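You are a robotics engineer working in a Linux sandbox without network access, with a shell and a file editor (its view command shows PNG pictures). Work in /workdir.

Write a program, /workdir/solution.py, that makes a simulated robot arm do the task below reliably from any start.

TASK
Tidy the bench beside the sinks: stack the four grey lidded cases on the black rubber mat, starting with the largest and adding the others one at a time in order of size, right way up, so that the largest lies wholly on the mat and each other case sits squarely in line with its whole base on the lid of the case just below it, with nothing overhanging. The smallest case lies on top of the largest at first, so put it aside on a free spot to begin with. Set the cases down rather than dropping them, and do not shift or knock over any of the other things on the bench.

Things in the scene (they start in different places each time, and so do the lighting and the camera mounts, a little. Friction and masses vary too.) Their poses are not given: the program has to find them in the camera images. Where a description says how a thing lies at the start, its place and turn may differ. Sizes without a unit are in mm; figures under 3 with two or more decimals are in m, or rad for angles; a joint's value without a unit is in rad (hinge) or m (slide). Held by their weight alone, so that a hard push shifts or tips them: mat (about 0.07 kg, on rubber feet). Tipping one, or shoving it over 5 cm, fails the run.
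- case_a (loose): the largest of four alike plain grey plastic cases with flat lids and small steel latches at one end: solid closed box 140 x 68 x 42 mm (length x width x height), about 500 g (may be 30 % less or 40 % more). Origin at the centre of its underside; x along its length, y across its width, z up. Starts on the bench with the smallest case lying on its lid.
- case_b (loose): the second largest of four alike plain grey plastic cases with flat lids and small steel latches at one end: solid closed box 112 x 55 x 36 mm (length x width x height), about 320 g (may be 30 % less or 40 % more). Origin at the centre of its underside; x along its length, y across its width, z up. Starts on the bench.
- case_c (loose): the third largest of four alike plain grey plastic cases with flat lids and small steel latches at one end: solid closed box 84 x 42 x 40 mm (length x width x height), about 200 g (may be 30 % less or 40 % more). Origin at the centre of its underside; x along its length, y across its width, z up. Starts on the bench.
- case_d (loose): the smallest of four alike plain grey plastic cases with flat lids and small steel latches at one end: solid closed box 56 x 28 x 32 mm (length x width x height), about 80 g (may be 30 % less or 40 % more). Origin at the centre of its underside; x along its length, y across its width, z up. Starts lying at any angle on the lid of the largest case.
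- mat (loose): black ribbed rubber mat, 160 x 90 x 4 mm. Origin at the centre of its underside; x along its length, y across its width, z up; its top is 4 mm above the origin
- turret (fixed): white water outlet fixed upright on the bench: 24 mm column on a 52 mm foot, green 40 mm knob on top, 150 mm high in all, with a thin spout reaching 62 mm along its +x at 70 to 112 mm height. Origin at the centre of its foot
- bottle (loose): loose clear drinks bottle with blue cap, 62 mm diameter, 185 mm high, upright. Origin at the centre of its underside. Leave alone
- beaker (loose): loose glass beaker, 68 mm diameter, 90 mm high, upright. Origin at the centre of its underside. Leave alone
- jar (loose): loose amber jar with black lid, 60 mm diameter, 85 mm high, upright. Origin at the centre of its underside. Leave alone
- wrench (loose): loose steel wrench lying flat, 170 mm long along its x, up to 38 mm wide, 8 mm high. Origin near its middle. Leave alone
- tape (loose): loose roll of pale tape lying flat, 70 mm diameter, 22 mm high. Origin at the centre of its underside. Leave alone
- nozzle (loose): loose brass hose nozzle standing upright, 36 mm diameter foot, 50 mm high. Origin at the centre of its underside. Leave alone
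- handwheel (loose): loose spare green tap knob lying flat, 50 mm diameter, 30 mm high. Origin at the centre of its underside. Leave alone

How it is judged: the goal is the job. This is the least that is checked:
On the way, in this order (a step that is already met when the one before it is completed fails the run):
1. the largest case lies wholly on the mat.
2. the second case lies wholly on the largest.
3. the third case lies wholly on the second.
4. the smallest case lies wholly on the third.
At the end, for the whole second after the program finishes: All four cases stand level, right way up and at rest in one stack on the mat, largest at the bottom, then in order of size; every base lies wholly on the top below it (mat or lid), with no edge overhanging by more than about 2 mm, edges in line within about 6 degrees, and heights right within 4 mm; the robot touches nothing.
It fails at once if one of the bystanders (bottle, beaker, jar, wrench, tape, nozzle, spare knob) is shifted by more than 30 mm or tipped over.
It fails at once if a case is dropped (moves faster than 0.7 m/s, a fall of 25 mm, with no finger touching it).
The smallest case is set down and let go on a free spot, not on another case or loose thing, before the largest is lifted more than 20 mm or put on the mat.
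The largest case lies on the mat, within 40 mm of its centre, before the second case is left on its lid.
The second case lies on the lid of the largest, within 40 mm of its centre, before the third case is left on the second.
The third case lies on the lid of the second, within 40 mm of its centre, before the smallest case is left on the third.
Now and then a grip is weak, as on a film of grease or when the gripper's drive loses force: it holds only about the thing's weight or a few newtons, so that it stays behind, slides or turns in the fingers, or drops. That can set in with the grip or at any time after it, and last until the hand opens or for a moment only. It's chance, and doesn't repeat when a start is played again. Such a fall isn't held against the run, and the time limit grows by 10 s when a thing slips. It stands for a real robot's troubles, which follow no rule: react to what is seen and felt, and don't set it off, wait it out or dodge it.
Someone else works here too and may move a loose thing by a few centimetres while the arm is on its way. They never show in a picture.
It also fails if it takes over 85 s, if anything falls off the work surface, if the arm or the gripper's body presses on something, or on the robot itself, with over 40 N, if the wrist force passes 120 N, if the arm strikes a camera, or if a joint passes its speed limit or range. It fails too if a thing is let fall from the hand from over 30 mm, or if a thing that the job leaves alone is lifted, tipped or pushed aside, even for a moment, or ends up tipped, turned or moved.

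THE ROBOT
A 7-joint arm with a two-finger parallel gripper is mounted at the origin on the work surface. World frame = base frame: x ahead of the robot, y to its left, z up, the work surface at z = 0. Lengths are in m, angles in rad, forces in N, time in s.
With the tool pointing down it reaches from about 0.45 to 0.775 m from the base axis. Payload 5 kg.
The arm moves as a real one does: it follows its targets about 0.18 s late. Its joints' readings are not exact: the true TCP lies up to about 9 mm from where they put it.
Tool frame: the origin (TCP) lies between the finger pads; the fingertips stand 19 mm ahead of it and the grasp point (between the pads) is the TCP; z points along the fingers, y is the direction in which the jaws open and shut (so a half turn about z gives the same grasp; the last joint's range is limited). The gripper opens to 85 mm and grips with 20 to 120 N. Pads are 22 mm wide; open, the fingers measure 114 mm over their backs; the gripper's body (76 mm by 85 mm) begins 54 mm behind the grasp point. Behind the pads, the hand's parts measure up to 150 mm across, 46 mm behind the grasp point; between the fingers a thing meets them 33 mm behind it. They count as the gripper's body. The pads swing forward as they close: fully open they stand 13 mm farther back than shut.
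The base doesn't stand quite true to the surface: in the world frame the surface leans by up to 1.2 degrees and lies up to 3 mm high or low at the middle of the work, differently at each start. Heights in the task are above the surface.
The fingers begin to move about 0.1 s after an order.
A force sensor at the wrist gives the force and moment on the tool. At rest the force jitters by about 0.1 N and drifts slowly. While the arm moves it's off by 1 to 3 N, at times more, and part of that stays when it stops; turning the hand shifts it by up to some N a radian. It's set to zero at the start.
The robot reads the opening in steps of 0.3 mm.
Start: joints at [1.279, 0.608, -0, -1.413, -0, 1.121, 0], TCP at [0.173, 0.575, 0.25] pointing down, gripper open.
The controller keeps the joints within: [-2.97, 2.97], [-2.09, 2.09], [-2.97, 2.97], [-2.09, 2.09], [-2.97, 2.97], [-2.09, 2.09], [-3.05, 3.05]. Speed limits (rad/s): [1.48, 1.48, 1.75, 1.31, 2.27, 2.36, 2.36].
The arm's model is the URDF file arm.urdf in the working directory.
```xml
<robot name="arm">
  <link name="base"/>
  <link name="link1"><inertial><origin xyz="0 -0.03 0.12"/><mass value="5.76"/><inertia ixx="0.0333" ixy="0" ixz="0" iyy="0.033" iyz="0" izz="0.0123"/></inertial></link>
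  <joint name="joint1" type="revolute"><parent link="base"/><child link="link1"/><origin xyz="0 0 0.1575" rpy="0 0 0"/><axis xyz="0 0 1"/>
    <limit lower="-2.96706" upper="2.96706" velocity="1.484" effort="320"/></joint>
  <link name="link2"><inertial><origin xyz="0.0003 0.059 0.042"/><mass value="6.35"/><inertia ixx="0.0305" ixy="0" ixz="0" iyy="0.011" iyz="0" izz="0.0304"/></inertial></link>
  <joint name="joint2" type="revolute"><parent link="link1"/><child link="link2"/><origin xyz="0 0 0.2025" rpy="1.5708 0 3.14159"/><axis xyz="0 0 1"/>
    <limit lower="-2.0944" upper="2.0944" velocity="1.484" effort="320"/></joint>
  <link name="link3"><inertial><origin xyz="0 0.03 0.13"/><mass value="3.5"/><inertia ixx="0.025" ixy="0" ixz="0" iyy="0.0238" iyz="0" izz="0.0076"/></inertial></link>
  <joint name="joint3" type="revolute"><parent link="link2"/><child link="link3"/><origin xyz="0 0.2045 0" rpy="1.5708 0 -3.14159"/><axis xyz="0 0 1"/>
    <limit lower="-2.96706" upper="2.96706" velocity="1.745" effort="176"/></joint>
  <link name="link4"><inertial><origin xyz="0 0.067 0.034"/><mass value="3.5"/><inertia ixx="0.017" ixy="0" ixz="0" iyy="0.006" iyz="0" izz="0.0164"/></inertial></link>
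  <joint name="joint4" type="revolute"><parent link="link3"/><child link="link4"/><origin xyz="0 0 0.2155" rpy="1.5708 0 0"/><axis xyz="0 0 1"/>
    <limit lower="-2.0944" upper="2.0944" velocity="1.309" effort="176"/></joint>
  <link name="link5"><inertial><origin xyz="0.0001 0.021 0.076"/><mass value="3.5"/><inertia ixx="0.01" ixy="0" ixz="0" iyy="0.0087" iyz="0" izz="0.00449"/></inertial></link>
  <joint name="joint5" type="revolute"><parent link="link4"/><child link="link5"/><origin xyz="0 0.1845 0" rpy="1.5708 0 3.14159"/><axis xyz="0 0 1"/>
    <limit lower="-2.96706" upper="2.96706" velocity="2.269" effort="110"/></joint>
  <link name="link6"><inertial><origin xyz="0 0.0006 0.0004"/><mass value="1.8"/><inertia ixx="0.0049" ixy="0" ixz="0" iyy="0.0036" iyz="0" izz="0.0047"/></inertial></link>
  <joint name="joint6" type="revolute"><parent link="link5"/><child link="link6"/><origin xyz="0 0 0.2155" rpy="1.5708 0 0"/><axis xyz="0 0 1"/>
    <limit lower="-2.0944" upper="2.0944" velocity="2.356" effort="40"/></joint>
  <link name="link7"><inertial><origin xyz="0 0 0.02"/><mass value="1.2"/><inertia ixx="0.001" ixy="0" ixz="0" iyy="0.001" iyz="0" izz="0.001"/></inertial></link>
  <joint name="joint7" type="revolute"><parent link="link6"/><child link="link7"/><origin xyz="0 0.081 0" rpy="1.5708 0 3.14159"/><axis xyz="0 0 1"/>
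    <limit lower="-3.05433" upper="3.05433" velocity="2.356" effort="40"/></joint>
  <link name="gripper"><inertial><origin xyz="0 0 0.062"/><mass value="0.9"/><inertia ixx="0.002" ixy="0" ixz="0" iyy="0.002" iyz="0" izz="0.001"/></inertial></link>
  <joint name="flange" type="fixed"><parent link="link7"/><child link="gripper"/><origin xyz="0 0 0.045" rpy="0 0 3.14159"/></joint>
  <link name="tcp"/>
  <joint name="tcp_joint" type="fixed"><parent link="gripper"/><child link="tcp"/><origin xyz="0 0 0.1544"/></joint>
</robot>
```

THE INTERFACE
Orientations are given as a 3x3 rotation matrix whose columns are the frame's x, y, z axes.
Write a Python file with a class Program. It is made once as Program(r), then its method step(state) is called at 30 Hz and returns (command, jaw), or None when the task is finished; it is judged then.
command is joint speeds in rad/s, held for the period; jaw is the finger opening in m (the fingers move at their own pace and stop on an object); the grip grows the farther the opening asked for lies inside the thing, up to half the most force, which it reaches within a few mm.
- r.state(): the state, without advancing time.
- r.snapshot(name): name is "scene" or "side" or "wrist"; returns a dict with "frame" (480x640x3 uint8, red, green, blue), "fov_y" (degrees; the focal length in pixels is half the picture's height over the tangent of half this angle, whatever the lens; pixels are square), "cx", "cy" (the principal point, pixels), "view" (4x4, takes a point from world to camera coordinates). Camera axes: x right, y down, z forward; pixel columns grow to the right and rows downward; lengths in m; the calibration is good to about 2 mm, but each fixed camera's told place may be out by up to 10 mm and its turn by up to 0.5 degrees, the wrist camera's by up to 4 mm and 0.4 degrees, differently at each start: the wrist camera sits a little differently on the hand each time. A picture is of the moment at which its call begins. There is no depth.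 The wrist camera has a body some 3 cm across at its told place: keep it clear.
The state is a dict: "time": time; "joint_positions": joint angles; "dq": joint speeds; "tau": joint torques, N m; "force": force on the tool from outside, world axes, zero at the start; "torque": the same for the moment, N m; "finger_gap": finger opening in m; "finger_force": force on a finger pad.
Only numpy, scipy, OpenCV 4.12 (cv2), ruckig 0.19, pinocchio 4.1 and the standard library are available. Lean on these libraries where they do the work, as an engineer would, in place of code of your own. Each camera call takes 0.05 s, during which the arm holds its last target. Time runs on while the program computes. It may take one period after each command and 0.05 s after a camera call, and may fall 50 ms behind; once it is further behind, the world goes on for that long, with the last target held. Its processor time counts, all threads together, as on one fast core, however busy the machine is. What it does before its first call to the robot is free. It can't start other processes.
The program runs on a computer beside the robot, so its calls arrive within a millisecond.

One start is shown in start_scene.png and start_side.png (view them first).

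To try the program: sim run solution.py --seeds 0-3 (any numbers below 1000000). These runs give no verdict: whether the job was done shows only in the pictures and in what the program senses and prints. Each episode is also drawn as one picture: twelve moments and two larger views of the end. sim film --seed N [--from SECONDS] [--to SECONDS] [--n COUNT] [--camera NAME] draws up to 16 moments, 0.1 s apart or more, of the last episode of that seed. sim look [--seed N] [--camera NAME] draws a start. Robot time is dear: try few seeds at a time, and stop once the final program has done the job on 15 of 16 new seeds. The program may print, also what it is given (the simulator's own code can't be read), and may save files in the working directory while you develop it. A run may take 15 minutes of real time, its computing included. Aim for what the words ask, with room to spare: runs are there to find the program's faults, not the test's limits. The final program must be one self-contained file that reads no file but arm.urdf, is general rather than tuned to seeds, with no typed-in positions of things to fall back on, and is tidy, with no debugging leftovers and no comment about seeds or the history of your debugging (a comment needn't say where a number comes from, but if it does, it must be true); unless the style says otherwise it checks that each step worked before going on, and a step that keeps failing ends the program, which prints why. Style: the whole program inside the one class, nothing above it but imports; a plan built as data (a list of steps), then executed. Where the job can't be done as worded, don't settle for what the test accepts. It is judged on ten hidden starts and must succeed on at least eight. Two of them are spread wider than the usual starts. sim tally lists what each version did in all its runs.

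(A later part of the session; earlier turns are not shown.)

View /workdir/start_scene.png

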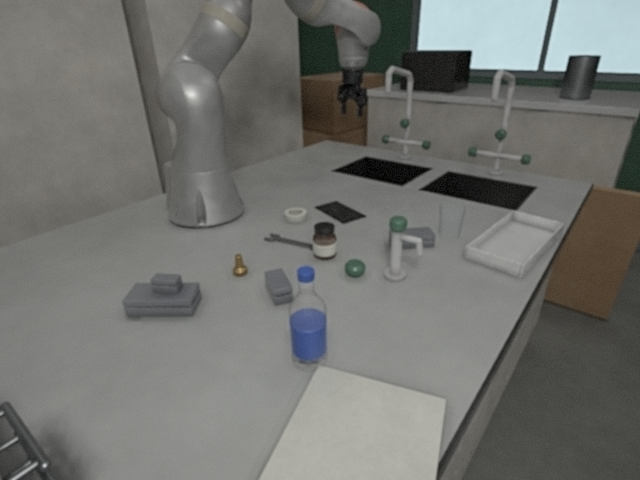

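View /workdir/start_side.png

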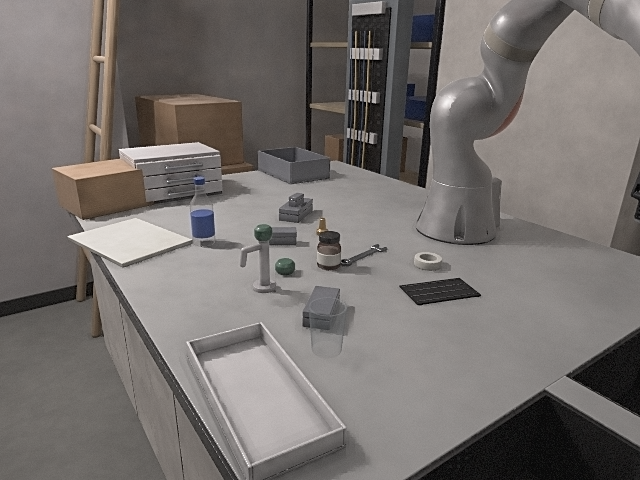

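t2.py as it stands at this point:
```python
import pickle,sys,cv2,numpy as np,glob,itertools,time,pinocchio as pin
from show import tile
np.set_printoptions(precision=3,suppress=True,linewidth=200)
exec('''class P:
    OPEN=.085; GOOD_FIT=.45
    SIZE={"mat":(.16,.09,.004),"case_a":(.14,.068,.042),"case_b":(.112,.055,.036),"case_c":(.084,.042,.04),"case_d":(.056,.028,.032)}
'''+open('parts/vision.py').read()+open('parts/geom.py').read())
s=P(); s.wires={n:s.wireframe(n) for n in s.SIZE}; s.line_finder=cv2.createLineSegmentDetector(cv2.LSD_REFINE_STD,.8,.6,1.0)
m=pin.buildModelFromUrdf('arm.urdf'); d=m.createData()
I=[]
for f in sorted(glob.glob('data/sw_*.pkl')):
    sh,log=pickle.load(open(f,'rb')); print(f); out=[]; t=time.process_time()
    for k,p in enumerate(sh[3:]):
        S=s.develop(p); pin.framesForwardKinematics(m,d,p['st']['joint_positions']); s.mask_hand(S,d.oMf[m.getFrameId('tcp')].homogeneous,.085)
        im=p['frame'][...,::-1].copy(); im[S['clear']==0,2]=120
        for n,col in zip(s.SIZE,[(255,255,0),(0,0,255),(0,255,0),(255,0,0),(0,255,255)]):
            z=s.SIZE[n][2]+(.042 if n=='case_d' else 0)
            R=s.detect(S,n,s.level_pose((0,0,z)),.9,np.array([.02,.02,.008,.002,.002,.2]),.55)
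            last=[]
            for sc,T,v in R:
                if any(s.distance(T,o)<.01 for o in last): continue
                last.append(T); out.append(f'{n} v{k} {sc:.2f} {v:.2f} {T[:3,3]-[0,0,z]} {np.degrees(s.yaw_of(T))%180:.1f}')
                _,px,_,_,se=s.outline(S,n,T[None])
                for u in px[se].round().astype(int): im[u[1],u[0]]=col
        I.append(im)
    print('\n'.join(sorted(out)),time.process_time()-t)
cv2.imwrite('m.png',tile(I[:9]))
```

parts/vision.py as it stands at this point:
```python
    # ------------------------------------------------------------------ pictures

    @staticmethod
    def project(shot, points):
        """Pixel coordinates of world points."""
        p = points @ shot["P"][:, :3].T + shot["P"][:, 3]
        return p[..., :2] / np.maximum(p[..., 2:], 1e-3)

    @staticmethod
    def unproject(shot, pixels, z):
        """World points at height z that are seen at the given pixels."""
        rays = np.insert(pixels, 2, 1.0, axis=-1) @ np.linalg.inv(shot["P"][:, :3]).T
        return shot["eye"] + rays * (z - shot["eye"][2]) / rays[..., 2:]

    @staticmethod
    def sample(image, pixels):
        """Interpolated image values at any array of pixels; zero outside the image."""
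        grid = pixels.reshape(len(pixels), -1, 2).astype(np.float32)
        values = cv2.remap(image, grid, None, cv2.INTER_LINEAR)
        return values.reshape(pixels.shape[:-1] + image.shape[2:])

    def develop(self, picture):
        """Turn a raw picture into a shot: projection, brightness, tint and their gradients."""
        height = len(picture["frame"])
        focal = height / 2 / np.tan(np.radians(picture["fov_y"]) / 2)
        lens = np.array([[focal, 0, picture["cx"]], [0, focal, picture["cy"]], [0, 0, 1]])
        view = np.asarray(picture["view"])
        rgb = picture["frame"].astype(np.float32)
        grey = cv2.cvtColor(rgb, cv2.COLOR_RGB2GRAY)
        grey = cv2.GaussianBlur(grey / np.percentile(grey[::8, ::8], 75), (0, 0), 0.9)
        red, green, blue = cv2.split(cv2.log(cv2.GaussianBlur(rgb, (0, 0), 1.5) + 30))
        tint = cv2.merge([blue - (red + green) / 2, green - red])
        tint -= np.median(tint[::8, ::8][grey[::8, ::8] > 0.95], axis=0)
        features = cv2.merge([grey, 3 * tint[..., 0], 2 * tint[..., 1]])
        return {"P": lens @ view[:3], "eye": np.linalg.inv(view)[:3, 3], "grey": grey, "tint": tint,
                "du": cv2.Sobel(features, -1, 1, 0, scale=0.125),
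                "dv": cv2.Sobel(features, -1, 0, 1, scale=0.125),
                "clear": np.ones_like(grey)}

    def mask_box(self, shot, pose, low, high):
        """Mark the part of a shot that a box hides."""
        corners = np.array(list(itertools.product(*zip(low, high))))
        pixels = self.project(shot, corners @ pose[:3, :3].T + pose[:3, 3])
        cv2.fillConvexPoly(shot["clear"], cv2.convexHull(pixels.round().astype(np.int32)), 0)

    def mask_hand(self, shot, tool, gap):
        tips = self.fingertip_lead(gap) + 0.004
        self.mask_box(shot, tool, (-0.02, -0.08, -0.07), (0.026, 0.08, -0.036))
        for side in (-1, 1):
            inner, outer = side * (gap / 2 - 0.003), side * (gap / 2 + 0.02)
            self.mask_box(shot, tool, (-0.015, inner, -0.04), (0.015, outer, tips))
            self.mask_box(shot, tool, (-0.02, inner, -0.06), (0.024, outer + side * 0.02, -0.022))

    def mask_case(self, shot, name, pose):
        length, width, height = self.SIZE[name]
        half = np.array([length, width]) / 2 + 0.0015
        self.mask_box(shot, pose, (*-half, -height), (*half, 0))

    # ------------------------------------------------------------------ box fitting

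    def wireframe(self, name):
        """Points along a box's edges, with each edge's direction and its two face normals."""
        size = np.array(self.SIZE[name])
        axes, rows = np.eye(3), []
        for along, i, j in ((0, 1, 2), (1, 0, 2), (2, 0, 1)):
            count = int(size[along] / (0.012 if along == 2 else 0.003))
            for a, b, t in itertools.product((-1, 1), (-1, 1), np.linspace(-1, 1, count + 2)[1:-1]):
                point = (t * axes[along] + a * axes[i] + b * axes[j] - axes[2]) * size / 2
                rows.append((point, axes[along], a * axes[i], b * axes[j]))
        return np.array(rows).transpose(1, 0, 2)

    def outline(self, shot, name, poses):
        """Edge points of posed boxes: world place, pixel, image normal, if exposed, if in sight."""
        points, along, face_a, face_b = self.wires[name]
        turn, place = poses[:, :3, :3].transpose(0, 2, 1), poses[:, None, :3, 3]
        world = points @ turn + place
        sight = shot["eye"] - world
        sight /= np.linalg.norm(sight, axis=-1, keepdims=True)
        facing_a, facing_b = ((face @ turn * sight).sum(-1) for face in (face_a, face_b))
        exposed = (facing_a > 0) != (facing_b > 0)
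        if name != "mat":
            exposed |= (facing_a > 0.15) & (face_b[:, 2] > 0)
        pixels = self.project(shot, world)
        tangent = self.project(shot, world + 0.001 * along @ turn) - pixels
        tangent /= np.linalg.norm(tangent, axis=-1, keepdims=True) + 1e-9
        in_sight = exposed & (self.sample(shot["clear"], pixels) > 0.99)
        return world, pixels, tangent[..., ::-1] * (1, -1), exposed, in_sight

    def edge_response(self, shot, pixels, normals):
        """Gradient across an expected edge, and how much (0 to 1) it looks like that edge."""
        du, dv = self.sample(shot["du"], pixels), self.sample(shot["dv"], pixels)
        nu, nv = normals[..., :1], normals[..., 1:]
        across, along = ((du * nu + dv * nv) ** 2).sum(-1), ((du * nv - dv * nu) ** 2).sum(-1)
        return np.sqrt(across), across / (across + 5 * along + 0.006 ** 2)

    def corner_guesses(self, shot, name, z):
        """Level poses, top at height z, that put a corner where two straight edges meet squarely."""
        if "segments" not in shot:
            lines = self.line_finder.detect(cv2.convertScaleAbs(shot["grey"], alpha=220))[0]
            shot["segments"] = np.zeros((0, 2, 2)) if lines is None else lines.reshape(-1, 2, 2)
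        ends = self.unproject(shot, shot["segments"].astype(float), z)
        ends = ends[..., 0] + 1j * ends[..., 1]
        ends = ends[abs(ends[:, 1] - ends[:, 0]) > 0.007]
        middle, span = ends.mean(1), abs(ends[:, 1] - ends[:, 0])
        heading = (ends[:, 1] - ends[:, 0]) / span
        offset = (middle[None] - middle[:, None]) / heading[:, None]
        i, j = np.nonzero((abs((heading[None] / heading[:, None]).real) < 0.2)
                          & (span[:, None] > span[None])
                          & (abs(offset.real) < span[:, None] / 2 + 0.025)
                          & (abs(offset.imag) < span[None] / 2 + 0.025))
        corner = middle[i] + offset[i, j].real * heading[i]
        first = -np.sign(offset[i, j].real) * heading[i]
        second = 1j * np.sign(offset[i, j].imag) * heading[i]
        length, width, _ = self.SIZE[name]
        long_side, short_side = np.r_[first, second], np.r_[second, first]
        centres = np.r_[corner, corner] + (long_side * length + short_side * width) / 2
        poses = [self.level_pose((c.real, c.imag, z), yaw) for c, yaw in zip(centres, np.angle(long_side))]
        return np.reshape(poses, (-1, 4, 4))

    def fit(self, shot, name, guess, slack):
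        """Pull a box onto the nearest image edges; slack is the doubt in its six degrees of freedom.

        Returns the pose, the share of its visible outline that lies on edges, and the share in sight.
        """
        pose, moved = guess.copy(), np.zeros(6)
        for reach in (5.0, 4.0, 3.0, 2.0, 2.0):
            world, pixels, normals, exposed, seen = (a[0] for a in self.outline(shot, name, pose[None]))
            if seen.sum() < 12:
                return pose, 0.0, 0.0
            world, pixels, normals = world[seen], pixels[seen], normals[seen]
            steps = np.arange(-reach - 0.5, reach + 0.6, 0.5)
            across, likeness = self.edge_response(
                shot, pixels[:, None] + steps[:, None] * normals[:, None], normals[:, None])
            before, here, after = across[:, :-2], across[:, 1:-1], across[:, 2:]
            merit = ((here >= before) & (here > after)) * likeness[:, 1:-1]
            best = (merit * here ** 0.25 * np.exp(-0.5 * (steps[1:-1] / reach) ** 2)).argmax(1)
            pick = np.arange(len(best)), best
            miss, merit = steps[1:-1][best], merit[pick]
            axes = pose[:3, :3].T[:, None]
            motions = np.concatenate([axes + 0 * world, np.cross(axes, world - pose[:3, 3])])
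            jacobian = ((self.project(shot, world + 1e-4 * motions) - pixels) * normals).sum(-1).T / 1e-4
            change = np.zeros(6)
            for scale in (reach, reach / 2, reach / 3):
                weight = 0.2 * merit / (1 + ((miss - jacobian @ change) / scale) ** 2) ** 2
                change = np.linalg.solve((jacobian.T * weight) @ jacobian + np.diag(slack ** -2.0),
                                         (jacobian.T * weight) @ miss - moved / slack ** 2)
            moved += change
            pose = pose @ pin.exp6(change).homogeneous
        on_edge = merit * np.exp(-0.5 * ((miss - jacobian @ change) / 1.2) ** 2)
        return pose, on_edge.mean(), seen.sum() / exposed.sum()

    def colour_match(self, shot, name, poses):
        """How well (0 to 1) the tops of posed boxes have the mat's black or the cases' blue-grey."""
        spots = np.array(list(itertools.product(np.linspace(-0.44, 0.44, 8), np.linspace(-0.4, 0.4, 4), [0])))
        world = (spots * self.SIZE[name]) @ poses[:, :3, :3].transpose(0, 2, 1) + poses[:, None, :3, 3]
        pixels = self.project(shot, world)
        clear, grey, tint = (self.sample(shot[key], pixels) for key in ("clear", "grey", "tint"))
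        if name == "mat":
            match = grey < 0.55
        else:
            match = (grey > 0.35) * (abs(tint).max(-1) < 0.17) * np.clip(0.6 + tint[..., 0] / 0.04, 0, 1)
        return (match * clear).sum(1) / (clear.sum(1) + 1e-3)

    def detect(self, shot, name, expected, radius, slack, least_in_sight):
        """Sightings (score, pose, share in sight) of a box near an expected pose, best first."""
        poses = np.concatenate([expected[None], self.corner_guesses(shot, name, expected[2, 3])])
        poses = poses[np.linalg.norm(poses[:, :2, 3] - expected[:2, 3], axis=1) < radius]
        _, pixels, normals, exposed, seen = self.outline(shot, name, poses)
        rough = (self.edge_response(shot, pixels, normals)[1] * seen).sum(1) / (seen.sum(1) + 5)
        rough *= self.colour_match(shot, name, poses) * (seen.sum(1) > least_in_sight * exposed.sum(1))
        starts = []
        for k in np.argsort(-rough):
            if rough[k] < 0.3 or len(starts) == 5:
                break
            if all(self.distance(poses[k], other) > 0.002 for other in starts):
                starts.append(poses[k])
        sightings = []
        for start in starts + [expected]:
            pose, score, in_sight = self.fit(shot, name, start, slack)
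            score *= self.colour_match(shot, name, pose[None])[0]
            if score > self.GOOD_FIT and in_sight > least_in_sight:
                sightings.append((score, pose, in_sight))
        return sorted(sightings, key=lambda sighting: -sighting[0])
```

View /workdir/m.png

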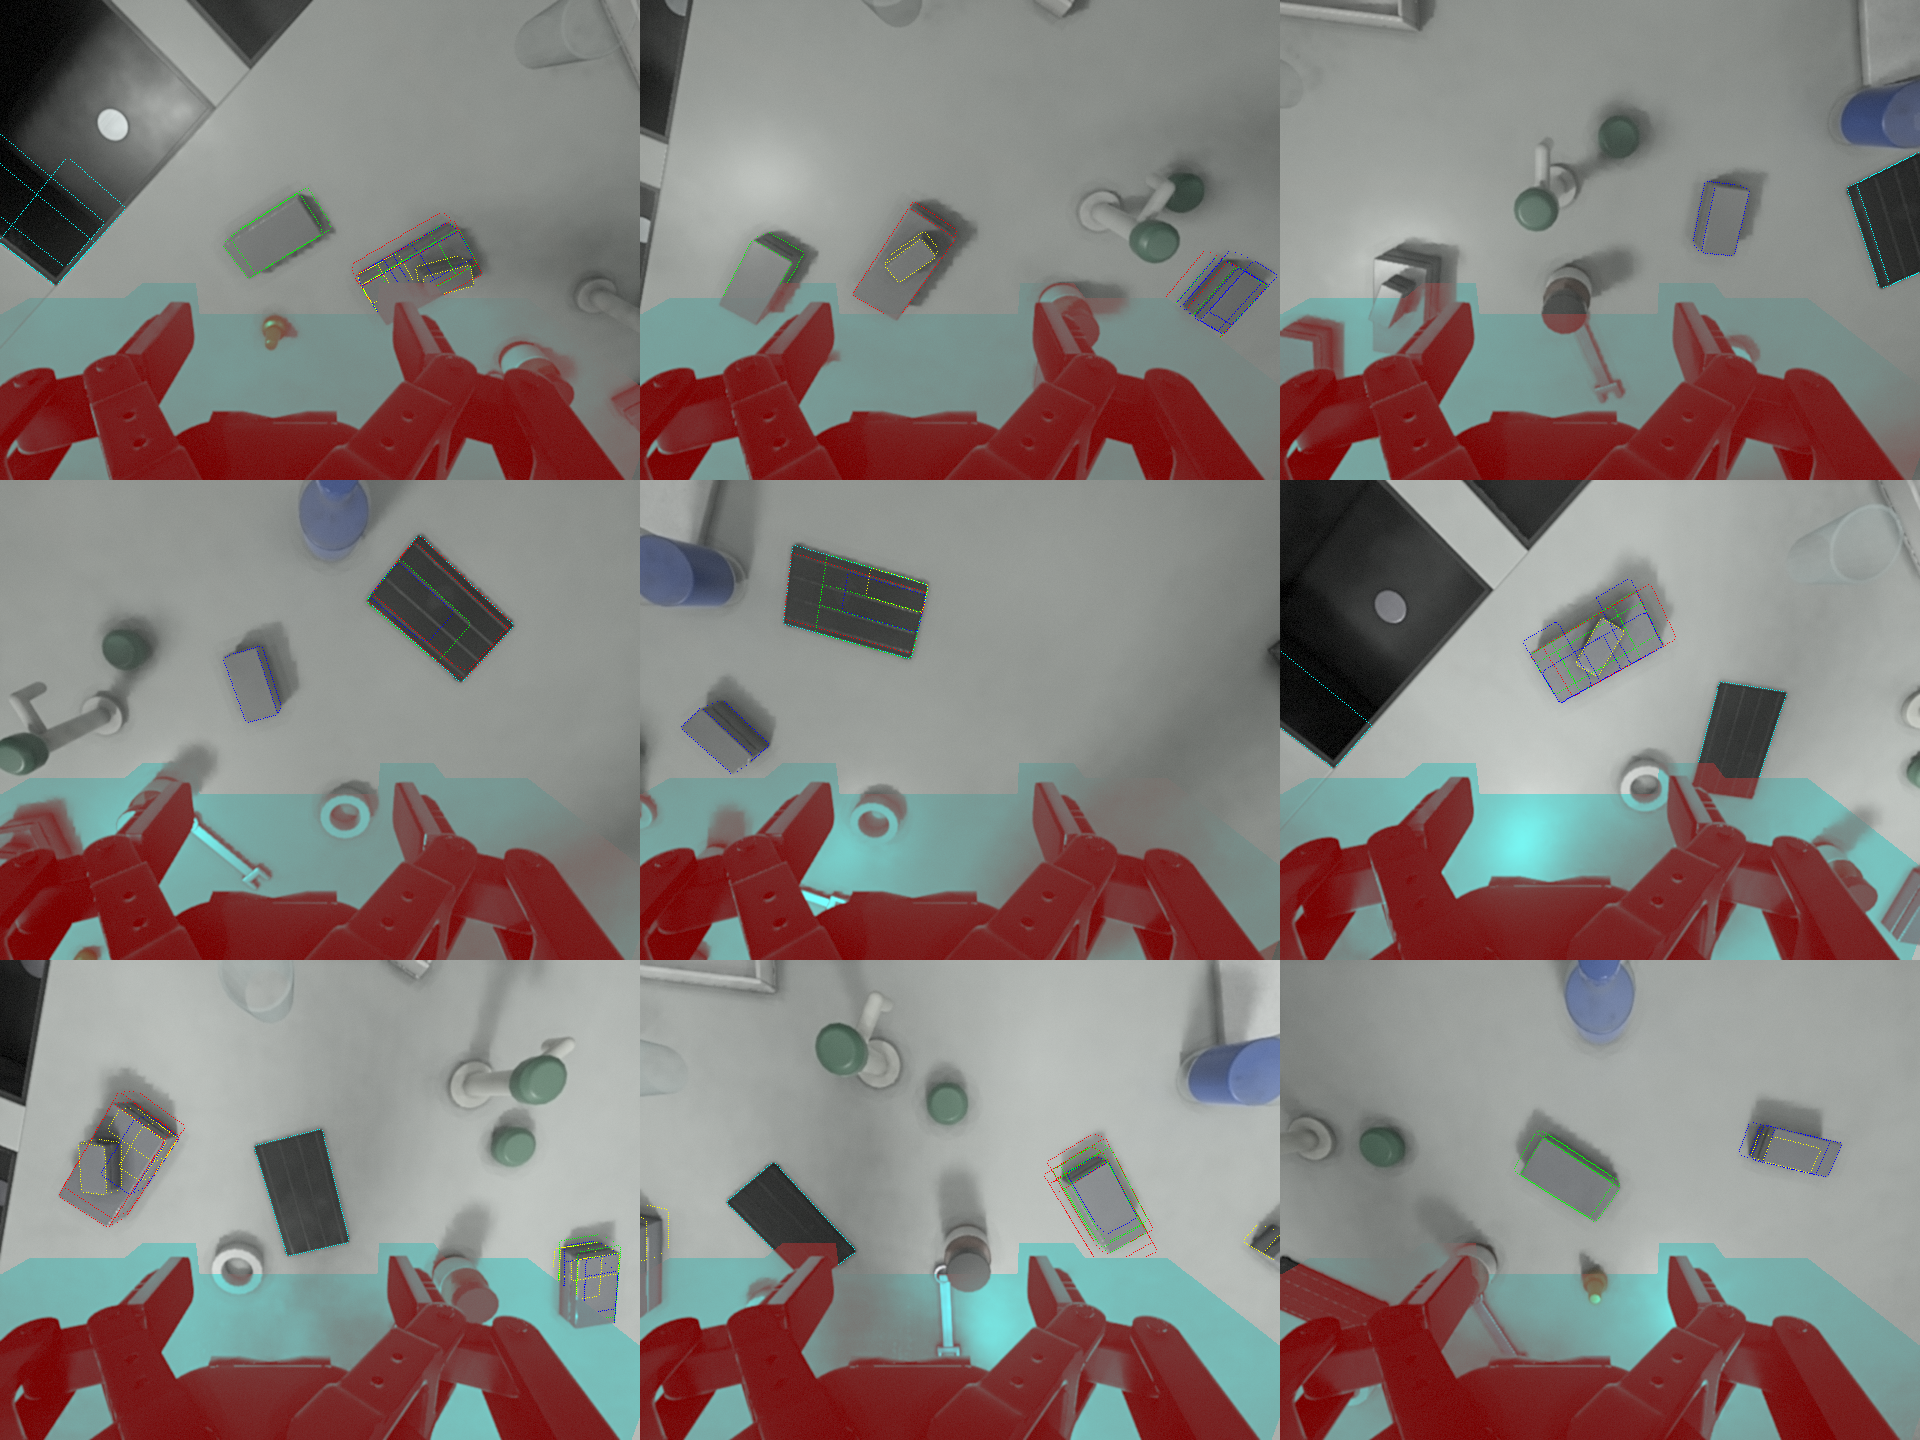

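```bash
cd /workdir; python3 - <<'E'
v=open('parts/vision.py').read()
a=v.index('    def mask_hand'); b=v.index('    def mask_case')
v=v[:a]+'''    def mask_hand(self, shot, tool, gap):
        tips = self.fingertip_lead(gap) + 0.002
        self.mask_box(shot, tool, (-0.02, -0.09, -0.08), (0.023, 0.09, -0.061))
        for side in (-1, 1):
            pad = side * gap / 2
            self.mask_box(shot, tool, (-0.014, pad - side * 0.003, -0.04), (0.014, pad + side * 0.017, tips))
            self.mask_box(shot, tool, (-0.02, pad - side * 0.012, -0.07), (0.021, side * 0.08, tips - 0.046))

'''+v[b:]
a=v.index('    def detect')
v=v[:a]+'''    def stands_out(self, shot, name, pose):
        """Share of a box's silhouette across which its own colour gives way to the bench's."""
        length, width, height = self.SIZE[name]
        hull = self.box_hull(shot, pose, (-length / 2, -width / 2, -height), (length / 2, width / 2, 0))
        sides = np.roll(hull, -1, axis=0) - hull
        lengths = np.linalg.norm(sides, axis=1)
        run = np.linspace(0, lengths.sum(), 80, endpoint=False)
        k = np.searchsorted(np.cumsum(lengths), run, side="right")
        tangent = sides[k] / lengths[k, None]
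        rim = hull[k] + tangent * (run - (np.cumsum(lengths) - lengths)[k])[:, None]
        pairs = rim[:, None] + np.array([[-3.0], [3.0]]) * (tangent[:, None, ::-1] * (1, -1))
        pairs = pairs[self.sample(shot["clear"], pairs).min(1) > 0.99]
        if len(pairs) < 8:
            return 0.0
        colour = 1 - self.sample(shot["grey"], pairs)[..., None] if name == "mat" else self.sample(shot["tint"], pairs)
        own = np.median(colour[:, 0], axis=0)
        step = (colour[:, 0] - colour[:, 1]) @ own / (own @ own + 1e-6)
        return np.clip(3 * step - 0.6, 0, 1).mean()

    def detect(self, shot, name, expected, radius, slack, least_in_sight, on_bench):
        """Sightings (score, pose, share in sight) of a box near an expected pose, best first."""
        poses = np.concatenate([expected[None], self.corner_guesses(shot, name, expected[2, 3])])
        poses = poses[np.linalg.norm(poses[:, :2, 3] - expected[:2, 3], axis=1) < radius]
        _, pixels, normals, exposed, seen = self.outline(shot, name, poses)
        rough = (self.edge_response(shot, pixels, normals)[1] * seen).sum(1) / (seen.sum(1) + 5)
        rough *= self.colour_match(shot, name, poses) * (seen.sum(1) > least_in_sight * exposed.sum(1))
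        starts = []
        for k in np.argsort(-rough):
            if rough[k] < 0.25 or len(starts) == 5:
                break
            if all(self.distance(poses[k], other) > 0.003 for other in starts):
                starts.append(poses[k])
        sightings = []
        for start in starts + [expected]:
            pose, score, in_sight = self.fit(shot, name, start, slack)
            if in_sight > least_in_sight:
                score *= self.colour_match(shot, name, pose[None])[0] * in_sight ** 0.15
                if on_bench:
                    score = np.sqrt(score) * (0.3 + 0.7 * self.stands_out(shot, name, pose))
                sightings.append((score, pose, in_sight))
        return sorted((s for s in sightings if s[0] > self.GOOD_FIT), key=lambda s: -s[0])

'''
a=v.index('    def mask_box'); b=v.index('    def mask_hand')
v=v[:a]+'''    def box_hull(self, shot, pose, low, high):
        """Image outline of the box between two opposite corners given in the frame pose."""
        corners = np.array(list(itertools.product(*zip(low, high))))
        pixels = self.project(shot, corners @ pose[:3, :3].T + pose[:3, 3])
        return cv2.convexHull(pixels.astype(np.float32))[:, 0]

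    def mask_box(self, shot, pose, low, high):
        """Mark the part of a shot that a box hides."""
        cv2.fillConvexPoly(shot["clear"], self.box_hull(shot, pose, low, high).round().astype(np.int32), 0)

'''+v[b:]
open('parts/vision.py','w').write(v)
E
sed -i 's/,\.55)/,.55,n!="case_d")/; s/GOOD_FIT=.45/GOOD_FIT=.55/' t2.py; python3 t2.py | grep -v case_d
```

```text
data/sw_14486.pkl
case_a v0 0.77 0.83 [ 0.45   0.256 -0.002] 168.3
case_a v1 0.65 1.00 [ 0.451  0.255 -0.002] 168.4
case_b v0 0.70 1.00 [0.35  0.427 0.001] 168.3
case_b v1 0.63 0.80 [ 0.349  0.426 -0.004] 168.8
case_c v0 0.57 0.81 [0.425 0.275 0.001] 168.3
case_c v0 0.58 0.60 [0.4   0.258 0.   ] 78.0
case_c v1 0.83 1.00 [ 0.572 -0.17  -0.006] 172.5
case_c v2 0.72 1.00 [ 0.574 -0.166  0.001] 173.9
case_c v3 0.69 1.00 [ 0.572 -0.165 -0.007] 172.6
case_c v4 0.68 1.00 [ 0.575 -0.166 -0.005] 173.4
mat v2 0.57 0.56 [ 0.568 -0.422  0.003] 28.9
mat v2 0.94 0.60 [ 0.561 -0.41   0.003] 28.5
mat v3 0.97 1.00 [ 0.561 -0.412  0.007] 28.6
mat v4 0.93 1.00 [ 0.56  -0.414  0.007] 28.6 1.374679987
data/sw_320179.pkl
case_a v0 0.92 1.00 [ 0.45   0.449 -0.002] 165.2
case_a v1 0.79 1.00 [0.452 0.448 0.001] 164.6
case_b v1 0.90 0.86 [ 0.536 -0.205 -0.006] 33.4
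case_b v2 0.76 1.00 [ 0.538 -0.2    0.002] 34.8
case_b v3 0.82 1.00 [ 0.536 -0.202 -0.003] 33.1
case_b v4 0.84 0.97 [ 0.537 -0.204 -0.   ] 33.5
case_c v3 0.82 1.00 [ 0.461 -0.473 -0.003] 54.6
case_c v4 0.88 1.00 [ 0.462 -0.471 -0.004] 53.8
mat v0 0.96 0.81 [ 0.498  0.221 -0.001] 36.9
mat v1 0.97 1.00 [0.5   0.22  0.003] 36.9
mat v2 0.95 0.76 [0.5   0.217 0.002] 37.0 1.214964751
data/sw_35767.pkl
case_a v0 0.59 1.00 [ 0.556  0.182 -0.004] 160.2
case_a v0 0.87 1.00 [ 0.569  0.179 -0.003] 160.2
case_a v1 0.59 1.00 [0.559 0.185 0.001] 160.1
case_a v1 0.59 1.00 [0.583 0.177 0.001] 160.1
case_a v1 0.95 1.00 [ 0.571  0.181 -0.001] 160.1
case_a v2 0.64 1.00 [ 0.564  0.188 -0.006] 159.7
case_a v2 0.81 1.00 [ 0.573  0.183 -0.002] 159.7
case_b v3 0.77 0.90 [ 0.398 -0.247 -0.002] 120.2
case_b v4 0.86 0.94 [ 0.4   -0.249  0.001] 120.1
case_c v1 0.87 0.82 [ 0.651 -0.152 -0.007] 149.4
case_c v2 0.78 1.00 [ 0.652 -0.149 -0.001] 149.7
case_c v3 0.81 1.00 [ 0.656 -0.149 -0.008] 149.2
case_c v4 0.87 0.76 [ 0.658 -0.151 -0.003] 149.9
mat v0 0.97 1.00 [0.397 0.368 0.005] 39.0
mat v1 0.66 0.81 [ 0.394  0.373 -0.011] 39.0 1.4981822130000002
data/sw_42587.pkl
case_a v0 0.55 0.76 [ 0.684  0.176 -0.007] 149.3
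case_a v0 0.77 1.00 [0.55  0.312 0.006] 42.8
case_a v1 0.79 1.00 [0.55  0.313 0.007] 44.3
case_a v2 0.71 0.89 [0.549 0.317 0.004] 45.0
case_b v0 0.60 1.00 [0.654 0.191 0.006] 149.3
case_b v0 0.87 0.85 [0.666 0.184 0.006] 149.3
case_b v1 0.92 1.00 [0.667 0.184 0.005] 149.2
case_b v2 0.76 1.00 [0.667 0.186 0.003] 149.6
case_c v4 0.75 1.00 [ 0.383 -0.288 -0.002] 7.5
mat v2 0.96 0.89 [ 0.486 -0.076  0.   ] 157.6
mat v3 0.94 0.85 [ 0.487 -0.077  0.001] 158.1 1.4875158740000005
data/sw_64632.pkl
case_a v0 0.77 1.00 [ 0.496  0.3   -0.003] 156.6
case_a v1 0.87 1.00 [0.493 0.305 0.004] 156.3
case_a v2 0.81 0.96 [0.495 0.306 0.005] 155.9
case_b v2 0.63 0.70 [ 0.432 -0.266 -0.003] 47.6
case_b v2 0.86 0.64 [ 0.424 -0.275 -0.002] 47.9
case_b v3 0.56 0.58 [ 0.524  0.16  -0.   ] 38.5
case_b v3 0.77 0.85 [ 0.426 -0.273  0.002] 47.2
case_b v4 0.85 0.91 [ 0.427 -0.274  0.004] 47.8
case_c v0 0.93 1.00 [ 0.54   0.149 -0.003] 38.5
case_c v1 0.86 1.00 [ 0.538  0.153 -0.001] 38.4
case_c v2 0.57 0.79 [ 0.44  -0.266 -0.   ] 47.1
case_c v2 0.89 1.00 [0.539 0.156 0.   ] 38.4
case_c v3 0.90 0.79 [0.54  0.156 0.002] 38.5
mat v1 0.74 0.98 [ 0.689 -0.076  0.001] 169.7
mat v2 0.97 1.00 [ 0.689 -0.076  0.006] 169.5
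mat v3 0.97 1.00 [ 0.689 -0.078  0.007] 169.3 1.37802616
data/sw_91957.pkl
case_a v0 0.88 0.70 [ 0.466  0.183 -0.004] 154.2
case_a v1 0.61 0.73 [ 0.644 -0.162  0.001] 21.8
case_a v1 0.76 1.00 [0.469 0.188 0.002] 154.2
case_a v2 0.67 0.62 [0.47  0.178 0.009] 155.9
case_a v2 0.76 0.61 [ 0.467  0.189 -0.006] 153.4
case_b v1 0.85 0.82 [ 0.627 -0.172 -0.002] 20.6
case_b v2 0.57 0.61 [ 0.481  0.188 -0.   ] 154.2
case_b v2 0.85 1.00 [ 0.626 -0.174 -0.008] 20.8
case_b v3 0.59 1.00 [ 0.618 -0.175  0.001] 21.2
case_b v3 0.92 1.00 [ 0.63  -0.17   0.001] 21.2
case_b v4 0.63 1.00 [ 0.621 -0.175 -0.002] 21.0
case_b v4 0.93 0.87 [ 0.632 -0.17  -0.003] 21.1
case_c v0 0.86 1.00 [ 0.366  0.333 -0.005] 135.6
case_c v1 0.66 0.67 [0.371 0.338 0.   ] 132.0
case_c v3 0.65 0.56 [0.513 0.16  0.   ] 64.7
mat v2 0.94 1.00 [ 0.485 -0.369  0.005] 171.2
mat v3 0.93 1.00 [ 0.487 -0.371  0.006] 171.4
mat v4 0.96 1.00 [ 0.486 -0.374  0.003] 171.5 1.37087175
```

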